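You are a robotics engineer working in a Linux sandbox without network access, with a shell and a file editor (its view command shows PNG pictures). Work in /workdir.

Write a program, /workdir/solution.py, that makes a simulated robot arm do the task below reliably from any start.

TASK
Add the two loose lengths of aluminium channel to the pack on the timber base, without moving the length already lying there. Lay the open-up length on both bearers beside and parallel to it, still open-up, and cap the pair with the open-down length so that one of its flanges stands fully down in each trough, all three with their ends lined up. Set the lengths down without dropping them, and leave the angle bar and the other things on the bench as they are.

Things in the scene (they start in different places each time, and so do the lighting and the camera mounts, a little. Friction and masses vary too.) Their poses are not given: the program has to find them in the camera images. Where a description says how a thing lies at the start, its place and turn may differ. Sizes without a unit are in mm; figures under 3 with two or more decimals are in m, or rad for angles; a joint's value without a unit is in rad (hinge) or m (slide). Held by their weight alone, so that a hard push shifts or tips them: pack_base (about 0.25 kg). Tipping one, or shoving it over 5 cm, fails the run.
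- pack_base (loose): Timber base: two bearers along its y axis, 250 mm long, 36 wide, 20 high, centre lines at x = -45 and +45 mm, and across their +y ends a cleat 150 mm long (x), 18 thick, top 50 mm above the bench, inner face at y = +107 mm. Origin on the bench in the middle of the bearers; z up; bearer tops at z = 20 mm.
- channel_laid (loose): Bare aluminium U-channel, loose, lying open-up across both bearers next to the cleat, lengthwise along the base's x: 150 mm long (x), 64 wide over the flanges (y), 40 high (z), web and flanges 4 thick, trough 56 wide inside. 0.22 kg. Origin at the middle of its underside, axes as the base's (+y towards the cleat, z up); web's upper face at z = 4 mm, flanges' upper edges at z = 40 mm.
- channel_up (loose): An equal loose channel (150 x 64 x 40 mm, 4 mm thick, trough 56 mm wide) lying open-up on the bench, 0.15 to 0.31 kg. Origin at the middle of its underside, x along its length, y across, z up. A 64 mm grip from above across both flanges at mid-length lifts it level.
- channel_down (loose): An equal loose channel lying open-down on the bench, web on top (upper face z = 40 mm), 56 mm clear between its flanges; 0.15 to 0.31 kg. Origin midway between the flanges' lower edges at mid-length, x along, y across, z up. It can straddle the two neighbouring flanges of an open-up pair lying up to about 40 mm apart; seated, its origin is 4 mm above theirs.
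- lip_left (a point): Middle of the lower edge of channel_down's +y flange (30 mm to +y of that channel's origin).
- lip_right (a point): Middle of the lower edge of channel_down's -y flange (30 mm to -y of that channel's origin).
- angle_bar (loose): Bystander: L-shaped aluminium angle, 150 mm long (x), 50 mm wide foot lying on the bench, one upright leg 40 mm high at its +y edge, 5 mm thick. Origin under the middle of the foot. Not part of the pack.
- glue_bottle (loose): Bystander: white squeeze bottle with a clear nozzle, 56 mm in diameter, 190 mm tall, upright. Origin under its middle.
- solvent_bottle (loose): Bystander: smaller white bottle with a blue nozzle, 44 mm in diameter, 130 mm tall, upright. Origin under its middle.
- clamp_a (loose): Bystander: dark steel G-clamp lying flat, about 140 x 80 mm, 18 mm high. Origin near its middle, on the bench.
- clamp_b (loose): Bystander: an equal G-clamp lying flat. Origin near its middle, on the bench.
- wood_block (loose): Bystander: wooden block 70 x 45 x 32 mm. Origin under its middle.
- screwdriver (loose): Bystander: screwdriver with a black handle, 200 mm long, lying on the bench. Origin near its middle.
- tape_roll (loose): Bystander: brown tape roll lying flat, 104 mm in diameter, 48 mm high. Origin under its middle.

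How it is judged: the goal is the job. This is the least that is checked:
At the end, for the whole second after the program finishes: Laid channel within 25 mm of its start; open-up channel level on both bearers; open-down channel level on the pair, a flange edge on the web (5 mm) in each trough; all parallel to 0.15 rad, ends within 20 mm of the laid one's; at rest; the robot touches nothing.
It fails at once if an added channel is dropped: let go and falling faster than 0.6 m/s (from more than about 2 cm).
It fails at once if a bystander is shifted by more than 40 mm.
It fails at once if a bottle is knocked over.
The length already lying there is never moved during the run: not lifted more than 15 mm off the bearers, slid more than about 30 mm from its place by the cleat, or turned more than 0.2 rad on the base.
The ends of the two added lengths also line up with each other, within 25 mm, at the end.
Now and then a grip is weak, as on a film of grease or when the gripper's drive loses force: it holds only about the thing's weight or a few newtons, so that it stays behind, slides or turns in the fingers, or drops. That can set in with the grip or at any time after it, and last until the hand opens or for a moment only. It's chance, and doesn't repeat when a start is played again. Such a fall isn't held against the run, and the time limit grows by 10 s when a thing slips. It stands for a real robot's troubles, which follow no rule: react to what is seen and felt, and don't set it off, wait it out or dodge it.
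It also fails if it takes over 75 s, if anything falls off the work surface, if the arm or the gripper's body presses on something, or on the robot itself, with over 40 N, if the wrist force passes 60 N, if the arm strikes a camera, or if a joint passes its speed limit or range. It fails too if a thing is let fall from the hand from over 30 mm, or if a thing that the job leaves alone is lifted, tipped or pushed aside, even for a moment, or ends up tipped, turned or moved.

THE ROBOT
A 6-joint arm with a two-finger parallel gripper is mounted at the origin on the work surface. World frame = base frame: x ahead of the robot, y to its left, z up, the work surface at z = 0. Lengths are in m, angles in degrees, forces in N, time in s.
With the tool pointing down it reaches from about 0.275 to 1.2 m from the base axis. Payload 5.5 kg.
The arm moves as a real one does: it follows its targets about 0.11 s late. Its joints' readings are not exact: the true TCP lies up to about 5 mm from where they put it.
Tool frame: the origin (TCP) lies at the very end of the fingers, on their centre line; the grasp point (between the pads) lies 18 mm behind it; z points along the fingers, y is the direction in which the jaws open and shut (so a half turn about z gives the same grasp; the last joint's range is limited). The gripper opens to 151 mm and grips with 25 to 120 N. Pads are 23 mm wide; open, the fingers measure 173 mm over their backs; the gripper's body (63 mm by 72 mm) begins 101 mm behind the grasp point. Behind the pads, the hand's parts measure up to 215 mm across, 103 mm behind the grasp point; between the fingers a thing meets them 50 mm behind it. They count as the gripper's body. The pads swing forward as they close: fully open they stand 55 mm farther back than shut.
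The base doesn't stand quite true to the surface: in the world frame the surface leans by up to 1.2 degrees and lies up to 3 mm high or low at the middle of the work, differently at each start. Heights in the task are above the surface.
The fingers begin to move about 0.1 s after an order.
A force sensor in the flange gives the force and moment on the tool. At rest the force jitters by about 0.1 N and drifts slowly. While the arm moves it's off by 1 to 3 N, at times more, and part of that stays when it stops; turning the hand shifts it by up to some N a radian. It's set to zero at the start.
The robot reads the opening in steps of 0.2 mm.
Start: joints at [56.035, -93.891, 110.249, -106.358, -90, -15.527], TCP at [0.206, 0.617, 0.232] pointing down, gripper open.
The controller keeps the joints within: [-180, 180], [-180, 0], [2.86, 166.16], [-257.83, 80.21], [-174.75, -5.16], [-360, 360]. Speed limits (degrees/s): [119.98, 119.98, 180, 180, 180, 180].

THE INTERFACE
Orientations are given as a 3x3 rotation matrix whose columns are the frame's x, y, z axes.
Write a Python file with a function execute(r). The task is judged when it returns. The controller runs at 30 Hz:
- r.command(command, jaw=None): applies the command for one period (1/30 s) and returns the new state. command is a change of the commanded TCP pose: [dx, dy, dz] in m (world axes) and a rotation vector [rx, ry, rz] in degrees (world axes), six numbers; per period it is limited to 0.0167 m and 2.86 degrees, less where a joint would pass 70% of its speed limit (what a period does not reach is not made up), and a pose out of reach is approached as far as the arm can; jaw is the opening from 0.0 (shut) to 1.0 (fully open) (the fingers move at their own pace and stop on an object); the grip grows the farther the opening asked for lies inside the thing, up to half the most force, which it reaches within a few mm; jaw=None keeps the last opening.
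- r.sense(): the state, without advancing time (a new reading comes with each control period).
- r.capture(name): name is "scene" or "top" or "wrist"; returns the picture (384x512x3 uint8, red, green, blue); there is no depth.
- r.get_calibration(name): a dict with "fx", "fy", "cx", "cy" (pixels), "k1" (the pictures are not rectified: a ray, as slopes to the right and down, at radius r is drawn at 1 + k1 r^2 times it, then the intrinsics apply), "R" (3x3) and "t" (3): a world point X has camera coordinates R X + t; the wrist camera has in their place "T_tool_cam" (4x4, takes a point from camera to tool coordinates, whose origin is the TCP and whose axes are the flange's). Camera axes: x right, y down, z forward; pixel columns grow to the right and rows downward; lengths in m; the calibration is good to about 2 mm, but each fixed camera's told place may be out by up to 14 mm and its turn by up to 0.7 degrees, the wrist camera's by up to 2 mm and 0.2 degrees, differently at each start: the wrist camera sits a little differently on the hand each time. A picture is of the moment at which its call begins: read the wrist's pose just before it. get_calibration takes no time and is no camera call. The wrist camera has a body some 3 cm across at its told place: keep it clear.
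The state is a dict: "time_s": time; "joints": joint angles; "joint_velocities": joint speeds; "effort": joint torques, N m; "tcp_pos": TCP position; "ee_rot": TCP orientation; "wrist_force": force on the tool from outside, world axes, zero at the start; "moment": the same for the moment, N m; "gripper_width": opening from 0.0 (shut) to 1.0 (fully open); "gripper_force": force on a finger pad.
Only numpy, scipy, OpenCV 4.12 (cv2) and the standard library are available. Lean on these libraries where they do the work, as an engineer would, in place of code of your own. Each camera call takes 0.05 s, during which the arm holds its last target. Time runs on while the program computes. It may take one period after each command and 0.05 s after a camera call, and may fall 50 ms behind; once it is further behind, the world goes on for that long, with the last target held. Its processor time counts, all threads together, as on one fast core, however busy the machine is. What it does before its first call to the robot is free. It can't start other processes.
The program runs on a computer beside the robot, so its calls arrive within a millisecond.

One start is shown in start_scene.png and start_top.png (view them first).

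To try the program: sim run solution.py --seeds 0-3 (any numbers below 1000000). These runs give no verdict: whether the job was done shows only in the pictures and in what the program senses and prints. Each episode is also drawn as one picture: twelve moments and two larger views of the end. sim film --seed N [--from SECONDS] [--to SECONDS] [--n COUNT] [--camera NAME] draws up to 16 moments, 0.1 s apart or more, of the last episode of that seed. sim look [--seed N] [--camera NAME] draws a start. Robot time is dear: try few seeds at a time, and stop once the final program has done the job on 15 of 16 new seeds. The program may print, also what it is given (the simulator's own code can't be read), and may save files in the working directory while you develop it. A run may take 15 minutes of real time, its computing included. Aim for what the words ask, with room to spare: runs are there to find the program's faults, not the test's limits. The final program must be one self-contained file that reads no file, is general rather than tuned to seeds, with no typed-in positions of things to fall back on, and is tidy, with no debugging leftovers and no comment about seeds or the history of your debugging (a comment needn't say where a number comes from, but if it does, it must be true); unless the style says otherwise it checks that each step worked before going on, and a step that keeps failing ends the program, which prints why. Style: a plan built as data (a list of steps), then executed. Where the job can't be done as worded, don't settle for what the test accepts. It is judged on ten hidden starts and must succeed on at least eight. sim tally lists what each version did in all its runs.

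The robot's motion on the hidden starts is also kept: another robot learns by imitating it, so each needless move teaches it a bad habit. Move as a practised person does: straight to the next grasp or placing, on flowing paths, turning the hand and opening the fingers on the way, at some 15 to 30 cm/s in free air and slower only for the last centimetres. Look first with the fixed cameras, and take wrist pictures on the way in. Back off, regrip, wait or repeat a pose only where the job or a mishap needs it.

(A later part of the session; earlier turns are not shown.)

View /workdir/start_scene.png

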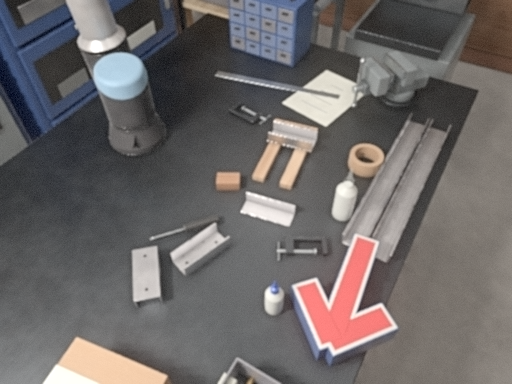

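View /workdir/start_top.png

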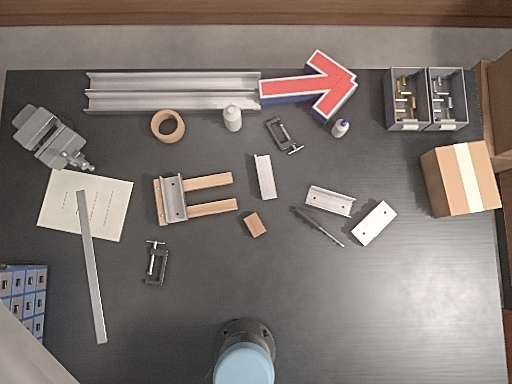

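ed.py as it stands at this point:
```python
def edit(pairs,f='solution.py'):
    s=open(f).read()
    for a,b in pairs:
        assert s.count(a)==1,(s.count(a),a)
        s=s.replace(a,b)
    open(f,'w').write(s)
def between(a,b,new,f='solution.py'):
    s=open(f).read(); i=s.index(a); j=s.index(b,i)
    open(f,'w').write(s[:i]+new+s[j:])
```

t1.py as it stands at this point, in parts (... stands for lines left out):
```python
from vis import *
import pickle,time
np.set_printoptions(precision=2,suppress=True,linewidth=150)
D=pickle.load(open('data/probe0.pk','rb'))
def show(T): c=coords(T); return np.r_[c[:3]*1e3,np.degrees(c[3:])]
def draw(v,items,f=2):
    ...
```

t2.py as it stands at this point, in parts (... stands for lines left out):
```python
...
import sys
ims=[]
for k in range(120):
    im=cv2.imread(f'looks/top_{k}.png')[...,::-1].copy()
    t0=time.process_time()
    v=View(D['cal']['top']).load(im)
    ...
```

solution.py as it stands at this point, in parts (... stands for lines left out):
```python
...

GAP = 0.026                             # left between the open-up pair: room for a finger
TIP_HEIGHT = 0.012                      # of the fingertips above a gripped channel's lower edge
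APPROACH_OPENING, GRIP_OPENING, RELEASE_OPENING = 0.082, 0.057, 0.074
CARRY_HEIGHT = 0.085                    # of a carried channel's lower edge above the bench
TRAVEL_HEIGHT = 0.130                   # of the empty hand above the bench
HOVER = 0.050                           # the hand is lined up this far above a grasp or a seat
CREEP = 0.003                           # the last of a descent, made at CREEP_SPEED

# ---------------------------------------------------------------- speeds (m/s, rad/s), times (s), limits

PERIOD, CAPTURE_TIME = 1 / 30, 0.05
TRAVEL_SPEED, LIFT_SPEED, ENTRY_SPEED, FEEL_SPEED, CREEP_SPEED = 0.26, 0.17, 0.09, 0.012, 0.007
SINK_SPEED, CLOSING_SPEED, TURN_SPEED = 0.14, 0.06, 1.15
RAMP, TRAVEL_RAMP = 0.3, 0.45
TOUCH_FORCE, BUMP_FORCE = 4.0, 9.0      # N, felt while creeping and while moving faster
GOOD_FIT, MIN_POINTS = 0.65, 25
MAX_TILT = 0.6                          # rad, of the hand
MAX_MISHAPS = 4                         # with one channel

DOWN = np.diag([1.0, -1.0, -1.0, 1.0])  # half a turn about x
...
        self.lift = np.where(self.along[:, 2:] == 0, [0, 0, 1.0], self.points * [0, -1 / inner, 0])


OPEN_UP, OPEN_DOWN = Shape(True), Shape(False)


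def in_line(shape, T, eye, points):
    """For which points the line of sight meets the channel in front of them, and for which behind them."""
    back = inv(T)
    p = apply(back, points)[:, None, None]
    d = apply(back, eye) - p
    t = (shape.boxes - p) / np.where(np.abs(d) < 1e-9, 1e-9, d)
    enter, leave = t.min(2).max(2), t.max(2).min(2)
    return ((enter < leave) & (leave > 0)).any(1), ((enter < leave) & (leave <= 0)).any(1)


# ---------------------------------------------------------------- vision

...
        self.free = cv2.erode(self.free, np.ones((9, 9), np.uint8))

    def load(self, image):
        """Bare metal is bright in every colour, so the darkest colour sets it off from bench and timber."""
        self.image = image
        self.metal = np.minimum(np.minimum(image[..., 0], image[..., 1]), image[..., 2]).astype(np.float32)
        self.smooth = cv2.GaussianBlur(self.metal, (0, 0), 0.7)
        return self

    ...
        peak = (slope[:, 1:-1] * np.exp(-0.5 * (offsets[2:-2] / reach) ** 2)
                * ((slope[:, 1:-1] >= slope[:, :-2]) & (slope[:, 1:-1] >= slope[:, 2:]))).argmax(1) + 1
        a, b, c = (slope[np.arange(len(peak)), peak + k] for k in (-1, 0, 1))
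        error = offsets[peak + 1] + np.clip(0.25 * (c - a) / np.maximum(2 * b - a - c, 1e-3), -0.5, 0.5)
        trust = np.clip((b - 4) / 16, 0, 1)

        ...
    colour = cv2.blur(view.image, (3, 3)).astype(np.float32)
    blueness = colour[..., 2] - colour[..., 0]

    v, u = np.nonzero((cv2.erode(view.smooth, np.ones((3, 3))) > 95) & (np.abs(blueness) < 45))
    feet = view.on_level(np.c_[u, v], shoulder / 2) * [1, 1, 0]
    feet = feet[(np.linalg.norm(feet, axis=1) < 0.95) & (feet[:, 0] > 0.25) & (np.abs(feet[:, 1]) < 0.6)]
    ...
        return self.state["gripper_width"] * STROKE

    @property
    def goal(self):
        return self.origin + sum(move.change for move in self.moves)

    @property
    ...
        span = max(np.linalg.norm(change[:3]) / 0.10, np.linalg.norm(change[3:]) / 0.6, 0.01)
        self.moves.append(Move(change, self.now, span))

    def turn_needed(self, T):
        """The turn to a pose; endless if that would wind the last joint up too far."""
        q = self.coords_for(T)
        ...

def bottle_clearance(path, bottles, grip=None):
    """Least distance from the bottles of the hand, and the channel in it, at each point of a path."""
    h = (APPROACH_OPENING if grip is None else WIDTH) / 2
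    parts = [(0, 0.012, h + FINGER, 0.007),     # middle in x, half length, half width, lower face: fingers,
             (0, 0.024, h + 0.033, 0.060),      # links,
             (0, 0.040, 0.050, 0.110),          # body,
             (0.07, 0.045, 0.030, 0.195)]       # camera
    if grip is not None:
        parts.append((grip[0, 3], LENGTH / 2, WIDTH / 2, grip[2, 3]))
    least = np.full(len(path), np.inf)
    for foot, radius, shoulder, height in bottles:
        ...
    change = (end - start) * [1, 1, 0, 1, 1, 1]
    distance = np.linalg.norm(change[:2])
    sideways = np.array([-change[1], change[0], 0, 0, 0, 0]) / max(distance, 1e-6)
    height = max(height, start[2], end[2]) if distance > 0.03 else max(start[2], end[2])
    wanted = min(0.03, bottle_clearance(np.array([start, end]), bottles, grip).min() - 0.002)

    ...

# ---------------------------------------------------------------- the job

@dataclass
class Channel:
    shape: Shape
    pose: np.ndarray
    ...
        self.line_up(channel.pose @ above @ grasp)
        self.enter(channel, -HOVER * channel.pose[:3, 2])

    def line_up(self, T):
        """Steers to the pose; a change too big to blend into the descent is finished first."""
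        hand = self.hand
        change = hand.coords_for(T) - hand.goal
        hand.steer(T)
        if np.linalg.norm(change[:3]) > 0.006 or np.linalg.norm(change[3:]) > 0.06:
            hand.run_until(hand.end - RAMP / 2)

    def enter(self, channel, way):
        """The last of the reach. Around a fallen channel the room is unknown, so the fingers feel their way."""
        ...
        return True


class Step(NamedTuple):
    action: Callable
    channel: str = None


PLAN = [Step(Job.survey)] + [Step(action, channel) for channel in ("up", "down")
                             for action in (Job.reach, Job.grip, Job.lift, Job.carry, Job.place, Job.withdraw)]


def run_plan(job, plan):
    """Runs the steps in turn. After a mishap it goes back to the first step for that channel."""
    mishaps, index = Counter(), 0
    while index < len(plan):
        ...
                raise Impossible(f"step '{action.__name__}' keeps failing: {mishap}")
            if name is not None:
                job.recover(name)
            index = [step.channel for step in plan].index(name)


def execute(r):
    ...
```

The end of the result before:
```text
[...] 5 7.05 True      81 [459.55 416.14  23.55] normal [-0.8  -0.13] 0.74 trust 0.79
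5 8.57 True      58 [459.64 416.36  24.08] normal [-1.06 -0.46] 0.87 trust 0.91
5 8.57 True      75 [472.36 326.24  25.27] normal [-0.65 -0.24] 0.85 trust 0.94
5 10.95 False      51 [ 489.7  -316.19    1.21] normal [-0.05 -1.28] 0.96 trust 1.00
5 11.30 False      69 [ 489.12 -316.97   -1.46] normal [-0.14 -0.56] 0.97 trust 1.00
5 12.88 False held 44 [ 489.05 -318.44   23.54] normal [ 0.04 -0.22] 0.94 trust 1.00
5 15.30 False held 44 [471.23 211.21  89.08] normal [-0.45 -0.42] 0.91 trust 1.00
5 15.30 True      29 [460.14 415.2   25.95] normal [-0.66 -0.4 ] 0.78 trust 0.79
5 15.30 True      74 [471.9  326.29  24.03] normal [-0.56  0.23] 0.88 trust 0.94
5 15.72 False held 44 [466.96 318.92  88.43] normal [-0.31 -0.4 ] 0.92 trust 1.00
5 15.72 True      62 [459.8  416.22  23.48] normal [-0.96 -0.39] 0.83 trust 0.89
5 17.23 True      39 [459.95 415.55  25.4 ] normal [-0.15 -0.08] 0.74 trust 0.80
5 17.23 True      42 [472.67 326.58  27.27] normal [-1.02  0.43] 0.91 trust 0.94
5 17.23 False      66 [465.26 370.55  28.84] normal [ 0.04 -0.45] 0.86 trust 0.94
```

```bash
cd /workdir; python3 - <<'E'
from ed import *
edit([
("APPROACH_OPENING, GRIP_OPENING, RELEASE_OPENING = 0.082, 0.057, 0.074\n","APPROACH_PLAY, RELEASE_PLAY, SQUEEZE = 0.018, 0.010, 0.007      # opening against the gripped width\n"),
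("CREEP = 0.003 ","CREEP = 0.0035"),
("0.26, 0.17, 0.09, 0.012, 0.007","0.26, 0.17, 0.09, 0.014, 0.008"),
("GOOD_FIT, MIN_POINTS = 0.65, 25\n","FIRM_GRIP = 30.0                        # N, on a pad\nGOOD_FIT, MIN_POINTS = 0.65, 25\nBLOOM = 0.18                            # pixels by which a bright face looks larger than it is\n"),
("MAX_TILT = 0.6                          # rad, of the hand\n","MAX_TILT, FLAT = 0.6, 0.035             # rad: of the hand; of a channel that counts as lying flat\n"),
("error = offsets[peak + 1] + np.clip(","error = offsets[peak + 1] - BLOOM + np.clip("),
('''        """Bare metal is bright in every colour, so the darkest colour sets it off from bench and timber."""''','''        """Bare metal is bright and colourless, which sets it off from both bench and timber."""'''),
("        self.metal = np.minimum(np.minimum(image[..., 0], image[..., 1]), image[..., 2]).astype(np.float32)\n",
 "        red, green, blue = cv2.split(image)\n        least, most = cv2.min(cv2.min(red, green), blue), cv2.max(cv2.max(red, green), blue)\n        self.metal = least.astype(np.float32) - 0.5 * cv2.blur((most - least).astype(np.float32), (2, 2), anchor=(-1, -1)) * 0 - 0.5 * (most - least).astype(np.float32)\n"),
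(" - 0.5 * cv2.blur((most - least).astype(np.float32), (2, 2), anchor=(-1, -1)) * 0",""),
("cv2.erode(view.smooth, np.ones((3, 3))) > 95","cv2.erode(view.smooth, np.ones((3, 3))) > 85"),
("    h = (APPROACH_OPENING if grip is None else WIDTH) / 2\n","    h = (WIDTH + APPROACH_PLAY if grip is None else WIDTH) / 2\n"),
("parts.append((grip[0, 3], LENGTH / 2, WIDTH / 2, grip[2, 3]))","parts.append((grip[0, 3], LENGTH / 2, WIDTH / 2 + abs(grip[1, 3]), grip[2, 3]))"),
("if distance > 0.03 else","if distance > 0.05 else"),
('''OPEN_UP, OPEN_DOWN = Shape(True), Shape(False)
''','''OPEN_UP, OPEN_DOWN = Shape(True), Shape(False)
TIMBER = np.array([[(-0.063, -0.200, -BEARER_TOP), (-0.027, 0.055, 0)],     # bearers and cleat,
                   [(0.027, -0.200, -BEARER_TOP), (0.063, 0.055, 0)],       # in the laid channel's frame
                   [(-0.075, 0.035, 0), (0.075, 0.058, 0.030)]])


def levelled(T, normal):
    """The channel's pose, tipped about its middle so that its z axis is the normal."""
    middle = pose((0, 0, HEIGHT / 2))
    T = T @ middle
    T[:3, :3] = Rotation.from_rotvec(np.cross(T[:3, 2], normal)).as_matrix() @ T[:3, :3]
    return T @ inv(middle)
'''),
('''    @property
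    def goal(self):''','''    @property
    def firm(self):
        return self.state["gripper_force"] > FIRM_GRIP

    @property
    def goal(self):'''),
])
between("@dataclass\nclass Channel","class Step(NamedTuple)",'''class Grasp(NamedTuple):
    """Where the pads close on a channel: across both flanges, or on one flange alone."""
    x: float = 0.0
    y: float = 0.0
    tip: float = TIP_HEIGHT
    width: float = WIDTH

    @property
    def frame(self):
        """The hand's pose in the channel's frame."""
        return pose((self.x, self.y, self.tip - retraction(self.width)))

    @property
    def fingers(self):
        """Points that the open fingers pass through, in the channel's frame."""
        across = (self.width + APPROACH_PLAY) / 2 + np.linspace(0, FINGER, 3)
        return np.array(list(itertools.product(self.x + np.linspace(-0.012, 0.012, 5), self.y + np.r_[-across, across],
                                               self.tip + np.linspace(0.003, 0.06, 8))))


GRASPS = [Grasp(x) for x in (0, 0.01, -0.01, 0.02, -0.02, 0.03, -0.03)]                     # best first
FLANGE_GRASPS = [Grasp(x, s * (WIDTH - WALL) / 2, width=WALL) for x in (0, 0.03, -0.03) for s in (-1, 1)]
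SHALLOW_GRASPS = [Grasp(x, tip=0.024) for x in (0, 0.025, -0.025, 0.05, -0.05)]


@dataclass
class Channel:
    shape: Shape
    pose: np.ndarray                # where it lies, or last lay
    close_up: bool = False          # that pose comes from a wrist picture
    grasp: Grasp = Grasp()
    grip: np.ndarray = None         # its pose in the hand's frame, while it is held
    fell: bool = False              # it lies where it fell, perhaps against other things
    blocked: tuple = ()             # where grasps have failed since it came to lie there
    placed: bool = False


class Job:
    """What is known of the scene, and the steps that act on it."""

    def __init__(self, r):
        self.hand = Hand(r)
        self.home = self.hand.pose
        self.cal = {name: r.get_calibration(name) for name in ("top", "wrist")}
        self.channels = {}
        self.bottles = []
        self.overhead_error = np.zeros(3)
        self.normals = np.array([0, 0, 30.0])       # weighted sum of the bench normals measured

    # -- seeing

    @property
    def bench(self):
        return self.channels["laid"].pose[2, 3] - BEARER_TOP

    @property
    def normal(self):
        return self.normals / np.linalg.norm(self.normals)

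    def wrist_view(self, T):
        return View(self.cal["wrist"], T @ DOWN, self.hand.width)

    def others(self, name, T):
        """The other channels' shapes and poses while the hand is at T."""
        return [(c.shape, c.pose if c.grip is None else T @ c.grip) for key, c in self.channels.items() if key != name]

    def points_in_sight(self, name, view=None, T=None):
        """How much of a channel's outline the wrist camera can see; none counts without one of its holes."""
        if view is None:
            T = self.hand.pose
            view = self.wrist_view(T)
        channel = self.channels[name]
        index = view.outline(channel.shape, channel.pose, self.others(name, T))[0]
        return len(index) if channel.shape.on_hole[index].sum() >= 6 else 0

    def look(self, *names):
        """Takes a wrist picture and corrects the poses of these channels. Returns the names of those found."""
        T, image = self.hand.capture("wrist")
        view = self.wrist_view(T).load(image)
        return {name for name in names
                if (self.track if self.channels[name].grip is None else self.track_held)(name, view, T)}

    def track(self, name, view, T):
        """Corrects a lying channel's pose. One picture tells its tilt poorly, so those lying flat share the bench's."""
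        channel, others = self.channels[name], self.others(name, T)
        count = self.points_in_sight(name, view, T)
        if count < (MIN_POINTS if channel.close_up else 1.5 * MIN_POINTS):
            return False
        found = align(view, channel.shape, channel.pose, 0.012 if channel.close_up else 0.040, others)
        found, score = refine(view, channel.shape, found, (0.01, 0.01, 0.01, 0.04, 0.04, 0.05), others)
        if score < GOOD_FIT:
            return False
        if found[:3, 2] @ self.normal > np.cos(FLAT):
            self.normals += found[:3, 2] * max(count - 40, 0) * (not channel.fell)
            found = refine(view, channel.shape, levelled(found, self.normal),
                           (0.01, 0.01, 0.01, 0.001, 0.001, 0.05), others, (2.5, 2))[0]
        if not channel.close_up:
            self.correct_survey((found - channel.pose)[:3, 3])
        channel.pose, channel.close_up = found, True
        return True

    def correct_survey(self, shift):
        """The overhead camera's error at one channel holds for the things around it as well."""
        self.overhead_error += shift
        for channel in self.channels.values():
            if not channel.close_up:
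                channel.pose = pose(shift) @ channel.pose
        for foot, *_ in self.bottles:
            foot += shift

    def track_held(self, name, view, T):
        """Corrects a held channel's pose in the hand. Between flat pads it can only slide, or turn about their axis."""
        channel, others = self.channels[name], self.others(name, T)
        loose, pads = (0.01, 0.003, 0.01, 0.004, 0.1, 0.01), pose((0, 0, 0.02))
        found, score = refine(view, channel.shape, T @ channel.grip, loose, others)
        for pitch, drop in itertools.product((0, -0.15, 0.15, -0.3, 0.3, -0.5, 0.5), (0.005, 0.018)):
            if score > GOOD_FIT:
                break
            self.hand.step()
            start = T @ pose((0, 0, -drop)) @ pads @ pose(pitch=pitch) @ inv(pads) @ channel.grip
            found, score = refine(view, channel.shape, align(view, channel.shape, start, 0.012), loose, others,
                                  (10, 8, 5, 3, 2))
        if score <= GOOD_FIT:
            return False
        before = (T @ channel.grip)[:3, 2]
        if found[:3, 2] @ before > np.cos(FLAT):
            found = refine(view, channel.shape, levelled(found, before),
                           (0.01, 0.003, 0.01, 0.002, 0.004, 0.005), others, (2.5, 2))[0]
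        channel.grip = inv(T) @ found
        return True

    # -- where things belong

    def seat(self, name):
        laid, up = levelled(self.channels["laid"].pose, self.normal), self.channels["up"].pose
        if name == "up":
            return laid @ pose((0, -WIDTH - GAP, 0))
        x, y, z, yaw = coords(inv(laid) @ up)[:4]
        return laid @ pose((x / 2, y / 2, z / 2 + WALL), wrap(yaw, np.pi) / 2)

    def in_place(self, name):
        x, y, z, yaw, pitch, roll = coords(inv(self.seat(name)) @ self.channels[name].pose)
        across = -0.009 < y < GAP + 0.003 if name == "up" else abs(y) < 0.024 and self.in_place("up")
        return across and abs(x) < 0.012 and abs(z) < 0.004 and abs(wrap(yaw, np.pi)) < 0.07 and np.hypot(pitch, roll) < 0.06

    def choose_grasp(self, name):
        """The best grasp that has not failed and leaves the hand clear of the pack, the other channels and the bottles."""
        channel = self.channels[name]
        solids = [(shape.boxes, T) for shape, T in self.others(name, None)] + [(TIMBER, self.channels["laid"].pose)]
        best, most = None, -np.inf
        for grasp in GRASPS + (FLANGE_GRASPS if channel.shape is OPEN_UP else []) + SHALLOW_GRASPS:
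            T, fingers = channel.pose @ grasp.frame, apply(channel.pose, grasp.fingers)
            if any(np.linalg.norm(T[:3, 3] - place) < 0.022 for place in channel.blocked):
                continue
            if any((np.abs(apply(inv(S), fingers)[:, None] - boxes.mean(1)) < np.ptp(boxes, axis=1) / 2 + 0.002).all(2).any()
                   for boxes, S in solids):
                continue
            room = min(bottle_clearance(np.array([coords(T), coords(T @ HALF_TURN)]), self.bottles)[0], 0.015)
            if room > most and (grasp in GRASPS or most < 0.003):
                best, most = grasp, room
            if most == 0.015:
                break
        if best is None:
            raise Impossible("there is no room for the fingers at it")
        return best

    def hand_over(self, seat, grip, height=0.0):
        """The hand's pose that holds a channel so gripped at the height above the seat, the nearer way round."""
        return min((seat @ pose((0, 0, height)) @ turn @ inv(grip) for turn in (np.eye(4), HALF_TURN)),
                   key=self.hand.turn_needed)

    # -- steps

    def survey(self, _):
        view = View(self.cal["top"]).load(self.hand.r.capture("top"))
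        poses = find_channels(view)
        self.channels = {name: Channel(shape, T)
                         for name, shape, T in zip(("laid", "up", "down"), (OPEN_UP, OPEN_UP, OPEN_DOWN), poses)}
        for radius, shoulder, height, blue_cap in BOTTLES:
            foot = find_bottle(view, radius, shoulder, blue_cap, poses)
            if foot is not None:
                self.bottles.append((foot, radius, shoulder, height))

    def reach(self, name):
        """Brings the open fingers to just above the channel, correcting their aim on the way."""
        hand, channel = self.hand, self.channels[name]
        channel.grasp = self.choose_grasp(name)
        above = min((pose((0, 0, HOVER)) @ channel.grasp.frame @ turn for turn in (np.eye(4), HALF_TURN)),
                    key=lambda above: hand.turn_needed(channel.pose @ above))
        travel(hand, channel.pose @ above, self.bench + TRAVEL_HEIGHT, self.bottles)
        arrival, next_look, early_look_due = hand.slowing, hand.now, True
        while hand.now < arrival - 2 * PERIOD:
            hand.step()
            if hand.pose[2, 3] > self.bench + BEARER_TOP + HEIGHT + 0.005:
                hand.opening = channel.grasp.width + APPROACH_PLAY
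            if not next_look < hand.now < arrival - 0.3:
                continue
            if early_look_due and not apart(hand.pose, channel.pose, 0.15) and self.points_in_sight(name) > 45:
                early_look_due = name not in self.look(name)
            elif not self.channels["laid"].close_up and self.points_in_sight("laid") > 80:
                self.look("laid")
            else:
                continue
            hand.steer(channel.pose @ above)
            next_look = hand.now + 0.3
        hand.opening = channel.grasp.width + APPROACH_PLAY
        if not any(self.look(name) for _ in range(4)):
            raise Mishap("it is not where it was last seen")
        hand.line_up(channel.pose @ above)

    def straddle(self, name):
        """Lowers the fingers astride it. Around a fallen channel the room is unknown, so they feel their way."""
        hand, channel = self.hand, self.channels[name]
        down = np.r_[-channel.pose[:3, 2], 0, 0, 0]
        felt = HEIGHT - channel.grasp.tip if channel.fell else 0.0
        hand.moves.append(Move((HOVER - felt) * down, hand.slowing, (HOVER - felt) / ENTRY_SPEED))
        if felt:
            hand.moves.append(Move(felt * down, hand.slowing, felt / FEEL_SPEED))
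        while hand.now < hand.end - 0.15:
            hand.step()
            if hand.push > (TOUCH_FORCE + 1 if channel.fell else BUMP_FORCE):
                channel.blocked += (hand.goal[:3],)
                channel.fell = True
                hand.stop_at_contact()
                raise Mishap("a finger came down on something")

    def grip(self, name):
        hand, channel = self.hand, self.channels[name]
        width, deadline = channel.grasp.width, hand.now + 0.85
        closed = max(width - SQUEEZE, 0)
        while not (hand.firm and hand.width < width + 0.002):
            if hand.now > deadline:
                if abs(hand.width - width) > 0.002:
                    channel.blocked += (hand.goal[:3],)
                raise Mishap("the fingers have no firm hold of it")
            hand.opening = max(hand.opening - CLOSING_SPEED * PERIOD, closed)
            hand.step()
        hand.opening = closed
        x, y, z, yaw, pitch, _ = coords(inv(hand.pose) @ channel.pose)
        channel.grip = pose((x, np.copysign(channel.grasp.y, y), z), np.pi * round(yaw / np.pi), pitch)

    def lift(self, name):
        """Starts the lift and sees that the channel comes along; one that slides is put back to be gripped anew."""
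        hand, channel = self.hand, self.channels[name]
        gripped, start = channel.grip, hand.pose[2, 3]
        hand.moves.append(vertical(max(self.bench + CARRY_HEIGHT - channel.pose[2, 3], HOVER), hand.now, LIFT_SPEED))
        while hand.firm and hand.pose[2, 3] < start + 0.018:
            self.hold(name)
        if hand.firm:
            self.look(name)
            if hand.firm and abs(channel.grip - gripped)[2, 3] < 0.006 and channel.grip[:3, 2] @ gripped[:3, 2] > np.cos(0.1):
                return
        hand.brake(0.12)
        while hand.now < hand.end or hand.pose[2, 3] < hand.goal[2] - 0.001:
            self.hold(name)
        self.look(name)
        if (hand.pose @ channel.grip - channel.pose)[2, 3] > 0.002:
            self.set_down(name, channel.pose)
        self.let_go(name)
        raise Mishap("it slid in the fingers")

    def carry(self, name):
        """Takes the channel to above its seat, measuring it against the pack on the way, and again if the grip slackens."""
        hand, channel = self.hand, self.channels[name]
        watched = (name, "laid") if name == "up" else (name, "laid", "up")

        def target():
            return self.hand_over(self.seat(name), channel.grip, HOVER)

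        travel(hand, target(), self.bench + CARRY_HEIGHT - channel.grip[2, 3], self.bottles, channel.grip)
        arrival = hand.slowing
        next_look = arrival - 0.5 if name == "down" or not self.channels["laid"].close_up else np.inf
        while hand.now < arrival - 2 * PERIOD:
            self.hold(name)
            if not hand.firm:
                next_look = min(next_look, hand.now + 0.25)
            if hand.now > next_look:
                self.look(*watched)
                hand.steer(target())
                next_look = np.inf
        for _ in range(4):
            self.look(*watched)
            if self.channels["laid"].close_up:
                break
        else:
            raise Impossible("the wrist camera does not find the laid channel")
        if name == "down" and not self.in_place("up"):
            raise Impossible("the open-up channel has been knocked out of place")
        hand.line_up(target())

    def place(self, name):
        self.set_down(name, self.seat(name))
        self.let_go(name)

    def withdraw(self, name):
        """Starts the fingers up out of the pack and sees that the channel lies as it should."""
        hand = self.hand
        start = hand.pose[2, 3]
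        hand.moves.append(vertical(self.bench + TRAVEL_HEIGHT - hand.goal[2], hand.now, LIFT_SPEED))
        while hand.pose[2, 3] < start + 0.018:
            hand.step()
        if not any(name in self.look(*self.channels) for _ in range(3)) or not self.in_place(name):
            self.channels[name].fell = True
            raise Mishap("it does not lie as it should")
        self.channels[name].placed = True

    # -- parts of steps

    def hold(self, name):
        """Runs one period with the channel in the hand, and notices if the fingers close on nothing."""
        hand, channel = self.hand, self.channels[name]
        hand.step()
        if hand.width < channel.grasp.width - 0.003:
            lost, channel.grip = hand.pose @ channel.grip, None
            if apart(lost, channel.pose, 0.015):
                channel.pose = lost if apart(lost, self.seat(name), 0.015) else self.seat(name)
                channel.fell, channel.blocked = True, ()
            raise Mishap("it slipped out of the fingers")

    def set_down(self, name, seat):
        """Lowers the channel until the seat is felt to bear it. If it meets something early, it is measured again."""
        hand, channel = self.hand, self.channels[name]
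        for _ in range(3):
            target = self.hand_over(seat, channel.grip)
            level = target[2, 3]
            hand.steer(pose((0, 0, hand.goal[2] - level)) @ target)
            fast = vertical(min(level + CREEP - hand.goal[2], 0), hand.slowing, ENTRY_SPEED)
            slow = vertical(level - 0.004 - hand.goal[2] - fast.change[2], fast.start + fast.span, CREEP_SPEED)
            hand.moves += [fast, slow]
            while hand.now < hand.end:
                self.hold(name)
                if hand.push > (TOUCH_FORCE if hand.pose[2, 3] < level + CREEP + 0.001 else BUMP_FORCE):
                    break
            hand.stop_at_contact()
            if hand.pose[2, 3] < level + 0.006:
                return
            hand.moves.append(vertical(0.012, hand.now, ENTRY_SPEED))
            hand.run_until(hand.end)
            self.look(name)
        raise Impossible("something keeps it from coming down on its seat")

    def let_go(self, name):
        hand, channel = self.hand, self.channels[name]
        channel.pose, channel.grip, channel.blocked = hand.pose @ channel.grip, None, ()
        hand.opening, deadline = channel.grasp.width + RELEASE_PLAY, hand.now + 1.0
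        while hand.width < channel.grasp.width + RELEASE_PLAY / 2:
            if hand.now > deadline:
                raise Impossible("the fingers do not open")
            hand.step()

    # -- mishaps

    def recover(self, name):
        """Stops, opens the hand and finds the channel again: from just above it, from higher up, then from overhead."""
        hand, channel = self.hand, self.channels[name]
        hand.brake()
        hand.opening = max(hand.opening, channel.grasp.width + RELEASE_PLAY)
        while hand.width < hand.opening - 0.004 and hand.now < hand.end + 0.5:
            hand.step()
        airborne = channel.pose[2, 3] > self.bench + CARRY_HEIGHT - 0.03
        if not airborne and hand.goal[2] < channel.pose[2, 3] + HOVER:
            way = channel.pose[:3, 2] * (channel.pose[2, 3] + HOVER - hand.goal[2])
            hand.moves.append(Move(np.r_[way, 0, 0, 0], hand.now, np.linalg.norm(way) / LIFT_SPEED))
        hand.run_until(hand.end)
        if airborne or name not in self.look(*self.channels):
            channel.fell = True
            hand.moves.append(vertical(max(self.bench + TRAVEL_HEIGHT - hand.goal[2], 0), hand.now, LIFT_SPEED))
            spot = (channel.pose[:2, 3] + hand.goal[:2]) / 2
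            lookout = pose((*spot, self.bench + 0.19), hand.goal[3]) @ pose((-0.025, 0, 0))
            for viewpoint, camera in ((lookout, "wrist"), (self.home, "top")):
                travel(hand, viewpoint, viewpoint[2, 3], self.bottles)
                hand.run_until(hand.end)
                if self.search(name, camera):
                    break
            else:
                raise Impossible(f"channel '{name}' is not to be found lying the right way up")
        for key in ("up", "down"):
            self.channels[key].placed = self.in_place(key)
        up, down = self.channels["up"], self.channels["down"]
        if name == "down" and not up.placed and not apart(up.pose, down.pose, WIDTH):
            raise Impossible("the cap lies on the open-up channel and has knocked it out of place")

    def search(self, name, camera):
        channel = self.channels[name]
        T, image = self.hand.capture(camera)
        view = (self.wrist_view(T) if camera == "wrist" else View(self.cal[camera])).load(image)
        error = pose((0, 0, 0) if camera == "wrist" else self.overhead_error)
        others = [(shape, inv(error) @ S) for shape, S in self.others(name, T)]
        found, score = find_fallen(view, channel.shape, self.bench - error[2, 3], others)
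        if score < GOOD_FIT:
            return False
        if score < 0.85 and find_fallen(view, OPEN_UP if channel.shape is OPEN_DOWN else OPEN_DOWN,
                                        self.bench - error[2, 3], others)[1] > score:
            return False
        channel.pose, channel.close_up = error @ found, camera == "wrist"
        if camera == "wrist":
            for key in self.channels:
                self.track(key, view, T)
        return True


''')
edit([
("for action in (Job.reach, Job.grip, Job.lift, Job.carry, Job.place, Job.withdraw)]","for action in (Job.reach, Job.straddle, Job.grip, Job.lift,\n                                            Job.carry, Job.place, Job.withdraw)]"),
("After a mishap it goes back to the first step for that channel.","After a mishap it starts over with the first channel that is not in its place."),
("            index = [step.channel for step in plan].index(name)\n","            index = 0 if name is None else 1\n"),
('''    def turn_needed(self, T):''','''    def line_up(self, T):
        """Steers to the pose; a change too big to blend into the descent that follows is finished first."""
        change = self.coords_for(T) - self.goal
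        self.steer(T)
        if np.linalg.norm(change[:3]) > 0.006 or np.linalg.norm(change[3:]) > 0.06:
            self.run_until(self.end - RAMP / 2)

    def turn_needed(self, T):'''),
("room = min(bottle_clearance(np.array([coords(T), coords(T @ HALF_TURN)]), self.bottles)[0], 0.015)","room = min(bottle_clearance(coords(T)[None], self.bottles)[0], 0.015)"),
("channel.pose[2, 3] > self.bench + CARRY_HEIGHT - 0.03","channel.pose[2, 3] > self.bench + CARRY_HEIGHT - 0.03"),
])
E
cat > t2.py <<'E'
from solution import *
import pickle,sys
D=pickle.load(open('data/probe0.pk','rb'))
ims=[];nb=0
for k in range(120):
    im=cv2.imread(f'looks/top_{k}.png')[...,::-1].copy()
    v=View(D['cal']['top']).load(im)
    a=cv2.resize(im[...,::-1].copy(),None,fx=1.25,fy=1.25)
    try: P=find_channels(v)
    except Mishap as e: print(k,e); P=[]
    for (rad,sh,tip,bl),col in zip(BOTTLES,((0,255,255),(255,0,255))):
        f=find_bottle(v,rad,sh,bl,P)
        if f is None: print(k,'no bottle',bl); continue
        for z in (0,sh):
            cv2.polylines(a,[(v.project(f+np.array([[rad*np.cos(t),rad*np.sin(t),z] for t in np.arange(16)*np.pi/8]))*1.25).round().astype(np.int32)],True,col)
    for T,n in zip(P,'LUD'): cv2.putText(a,n,tuple((v.project(T[:3,3])*1.25+[-4,4]).astype(int)),0,.45,(0,0,255),2)
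    if P and P[0][1,1]<.8: print(k,'laid direction')
    a=a[110:350,130:540].copy(); cv2.putText(a,str(k),(5,230),0,.5,(0,255,0)); ims.append(a)
for k in range(3): cv2.imwrite(f'm{k}.png',np.vstack([np.hstack(ims[i:i+5]) for i in range(40*k,40*k+40,5)]))
E
python3 t2.py
```

View /workdir/m1.png

View /workdir/m2.png

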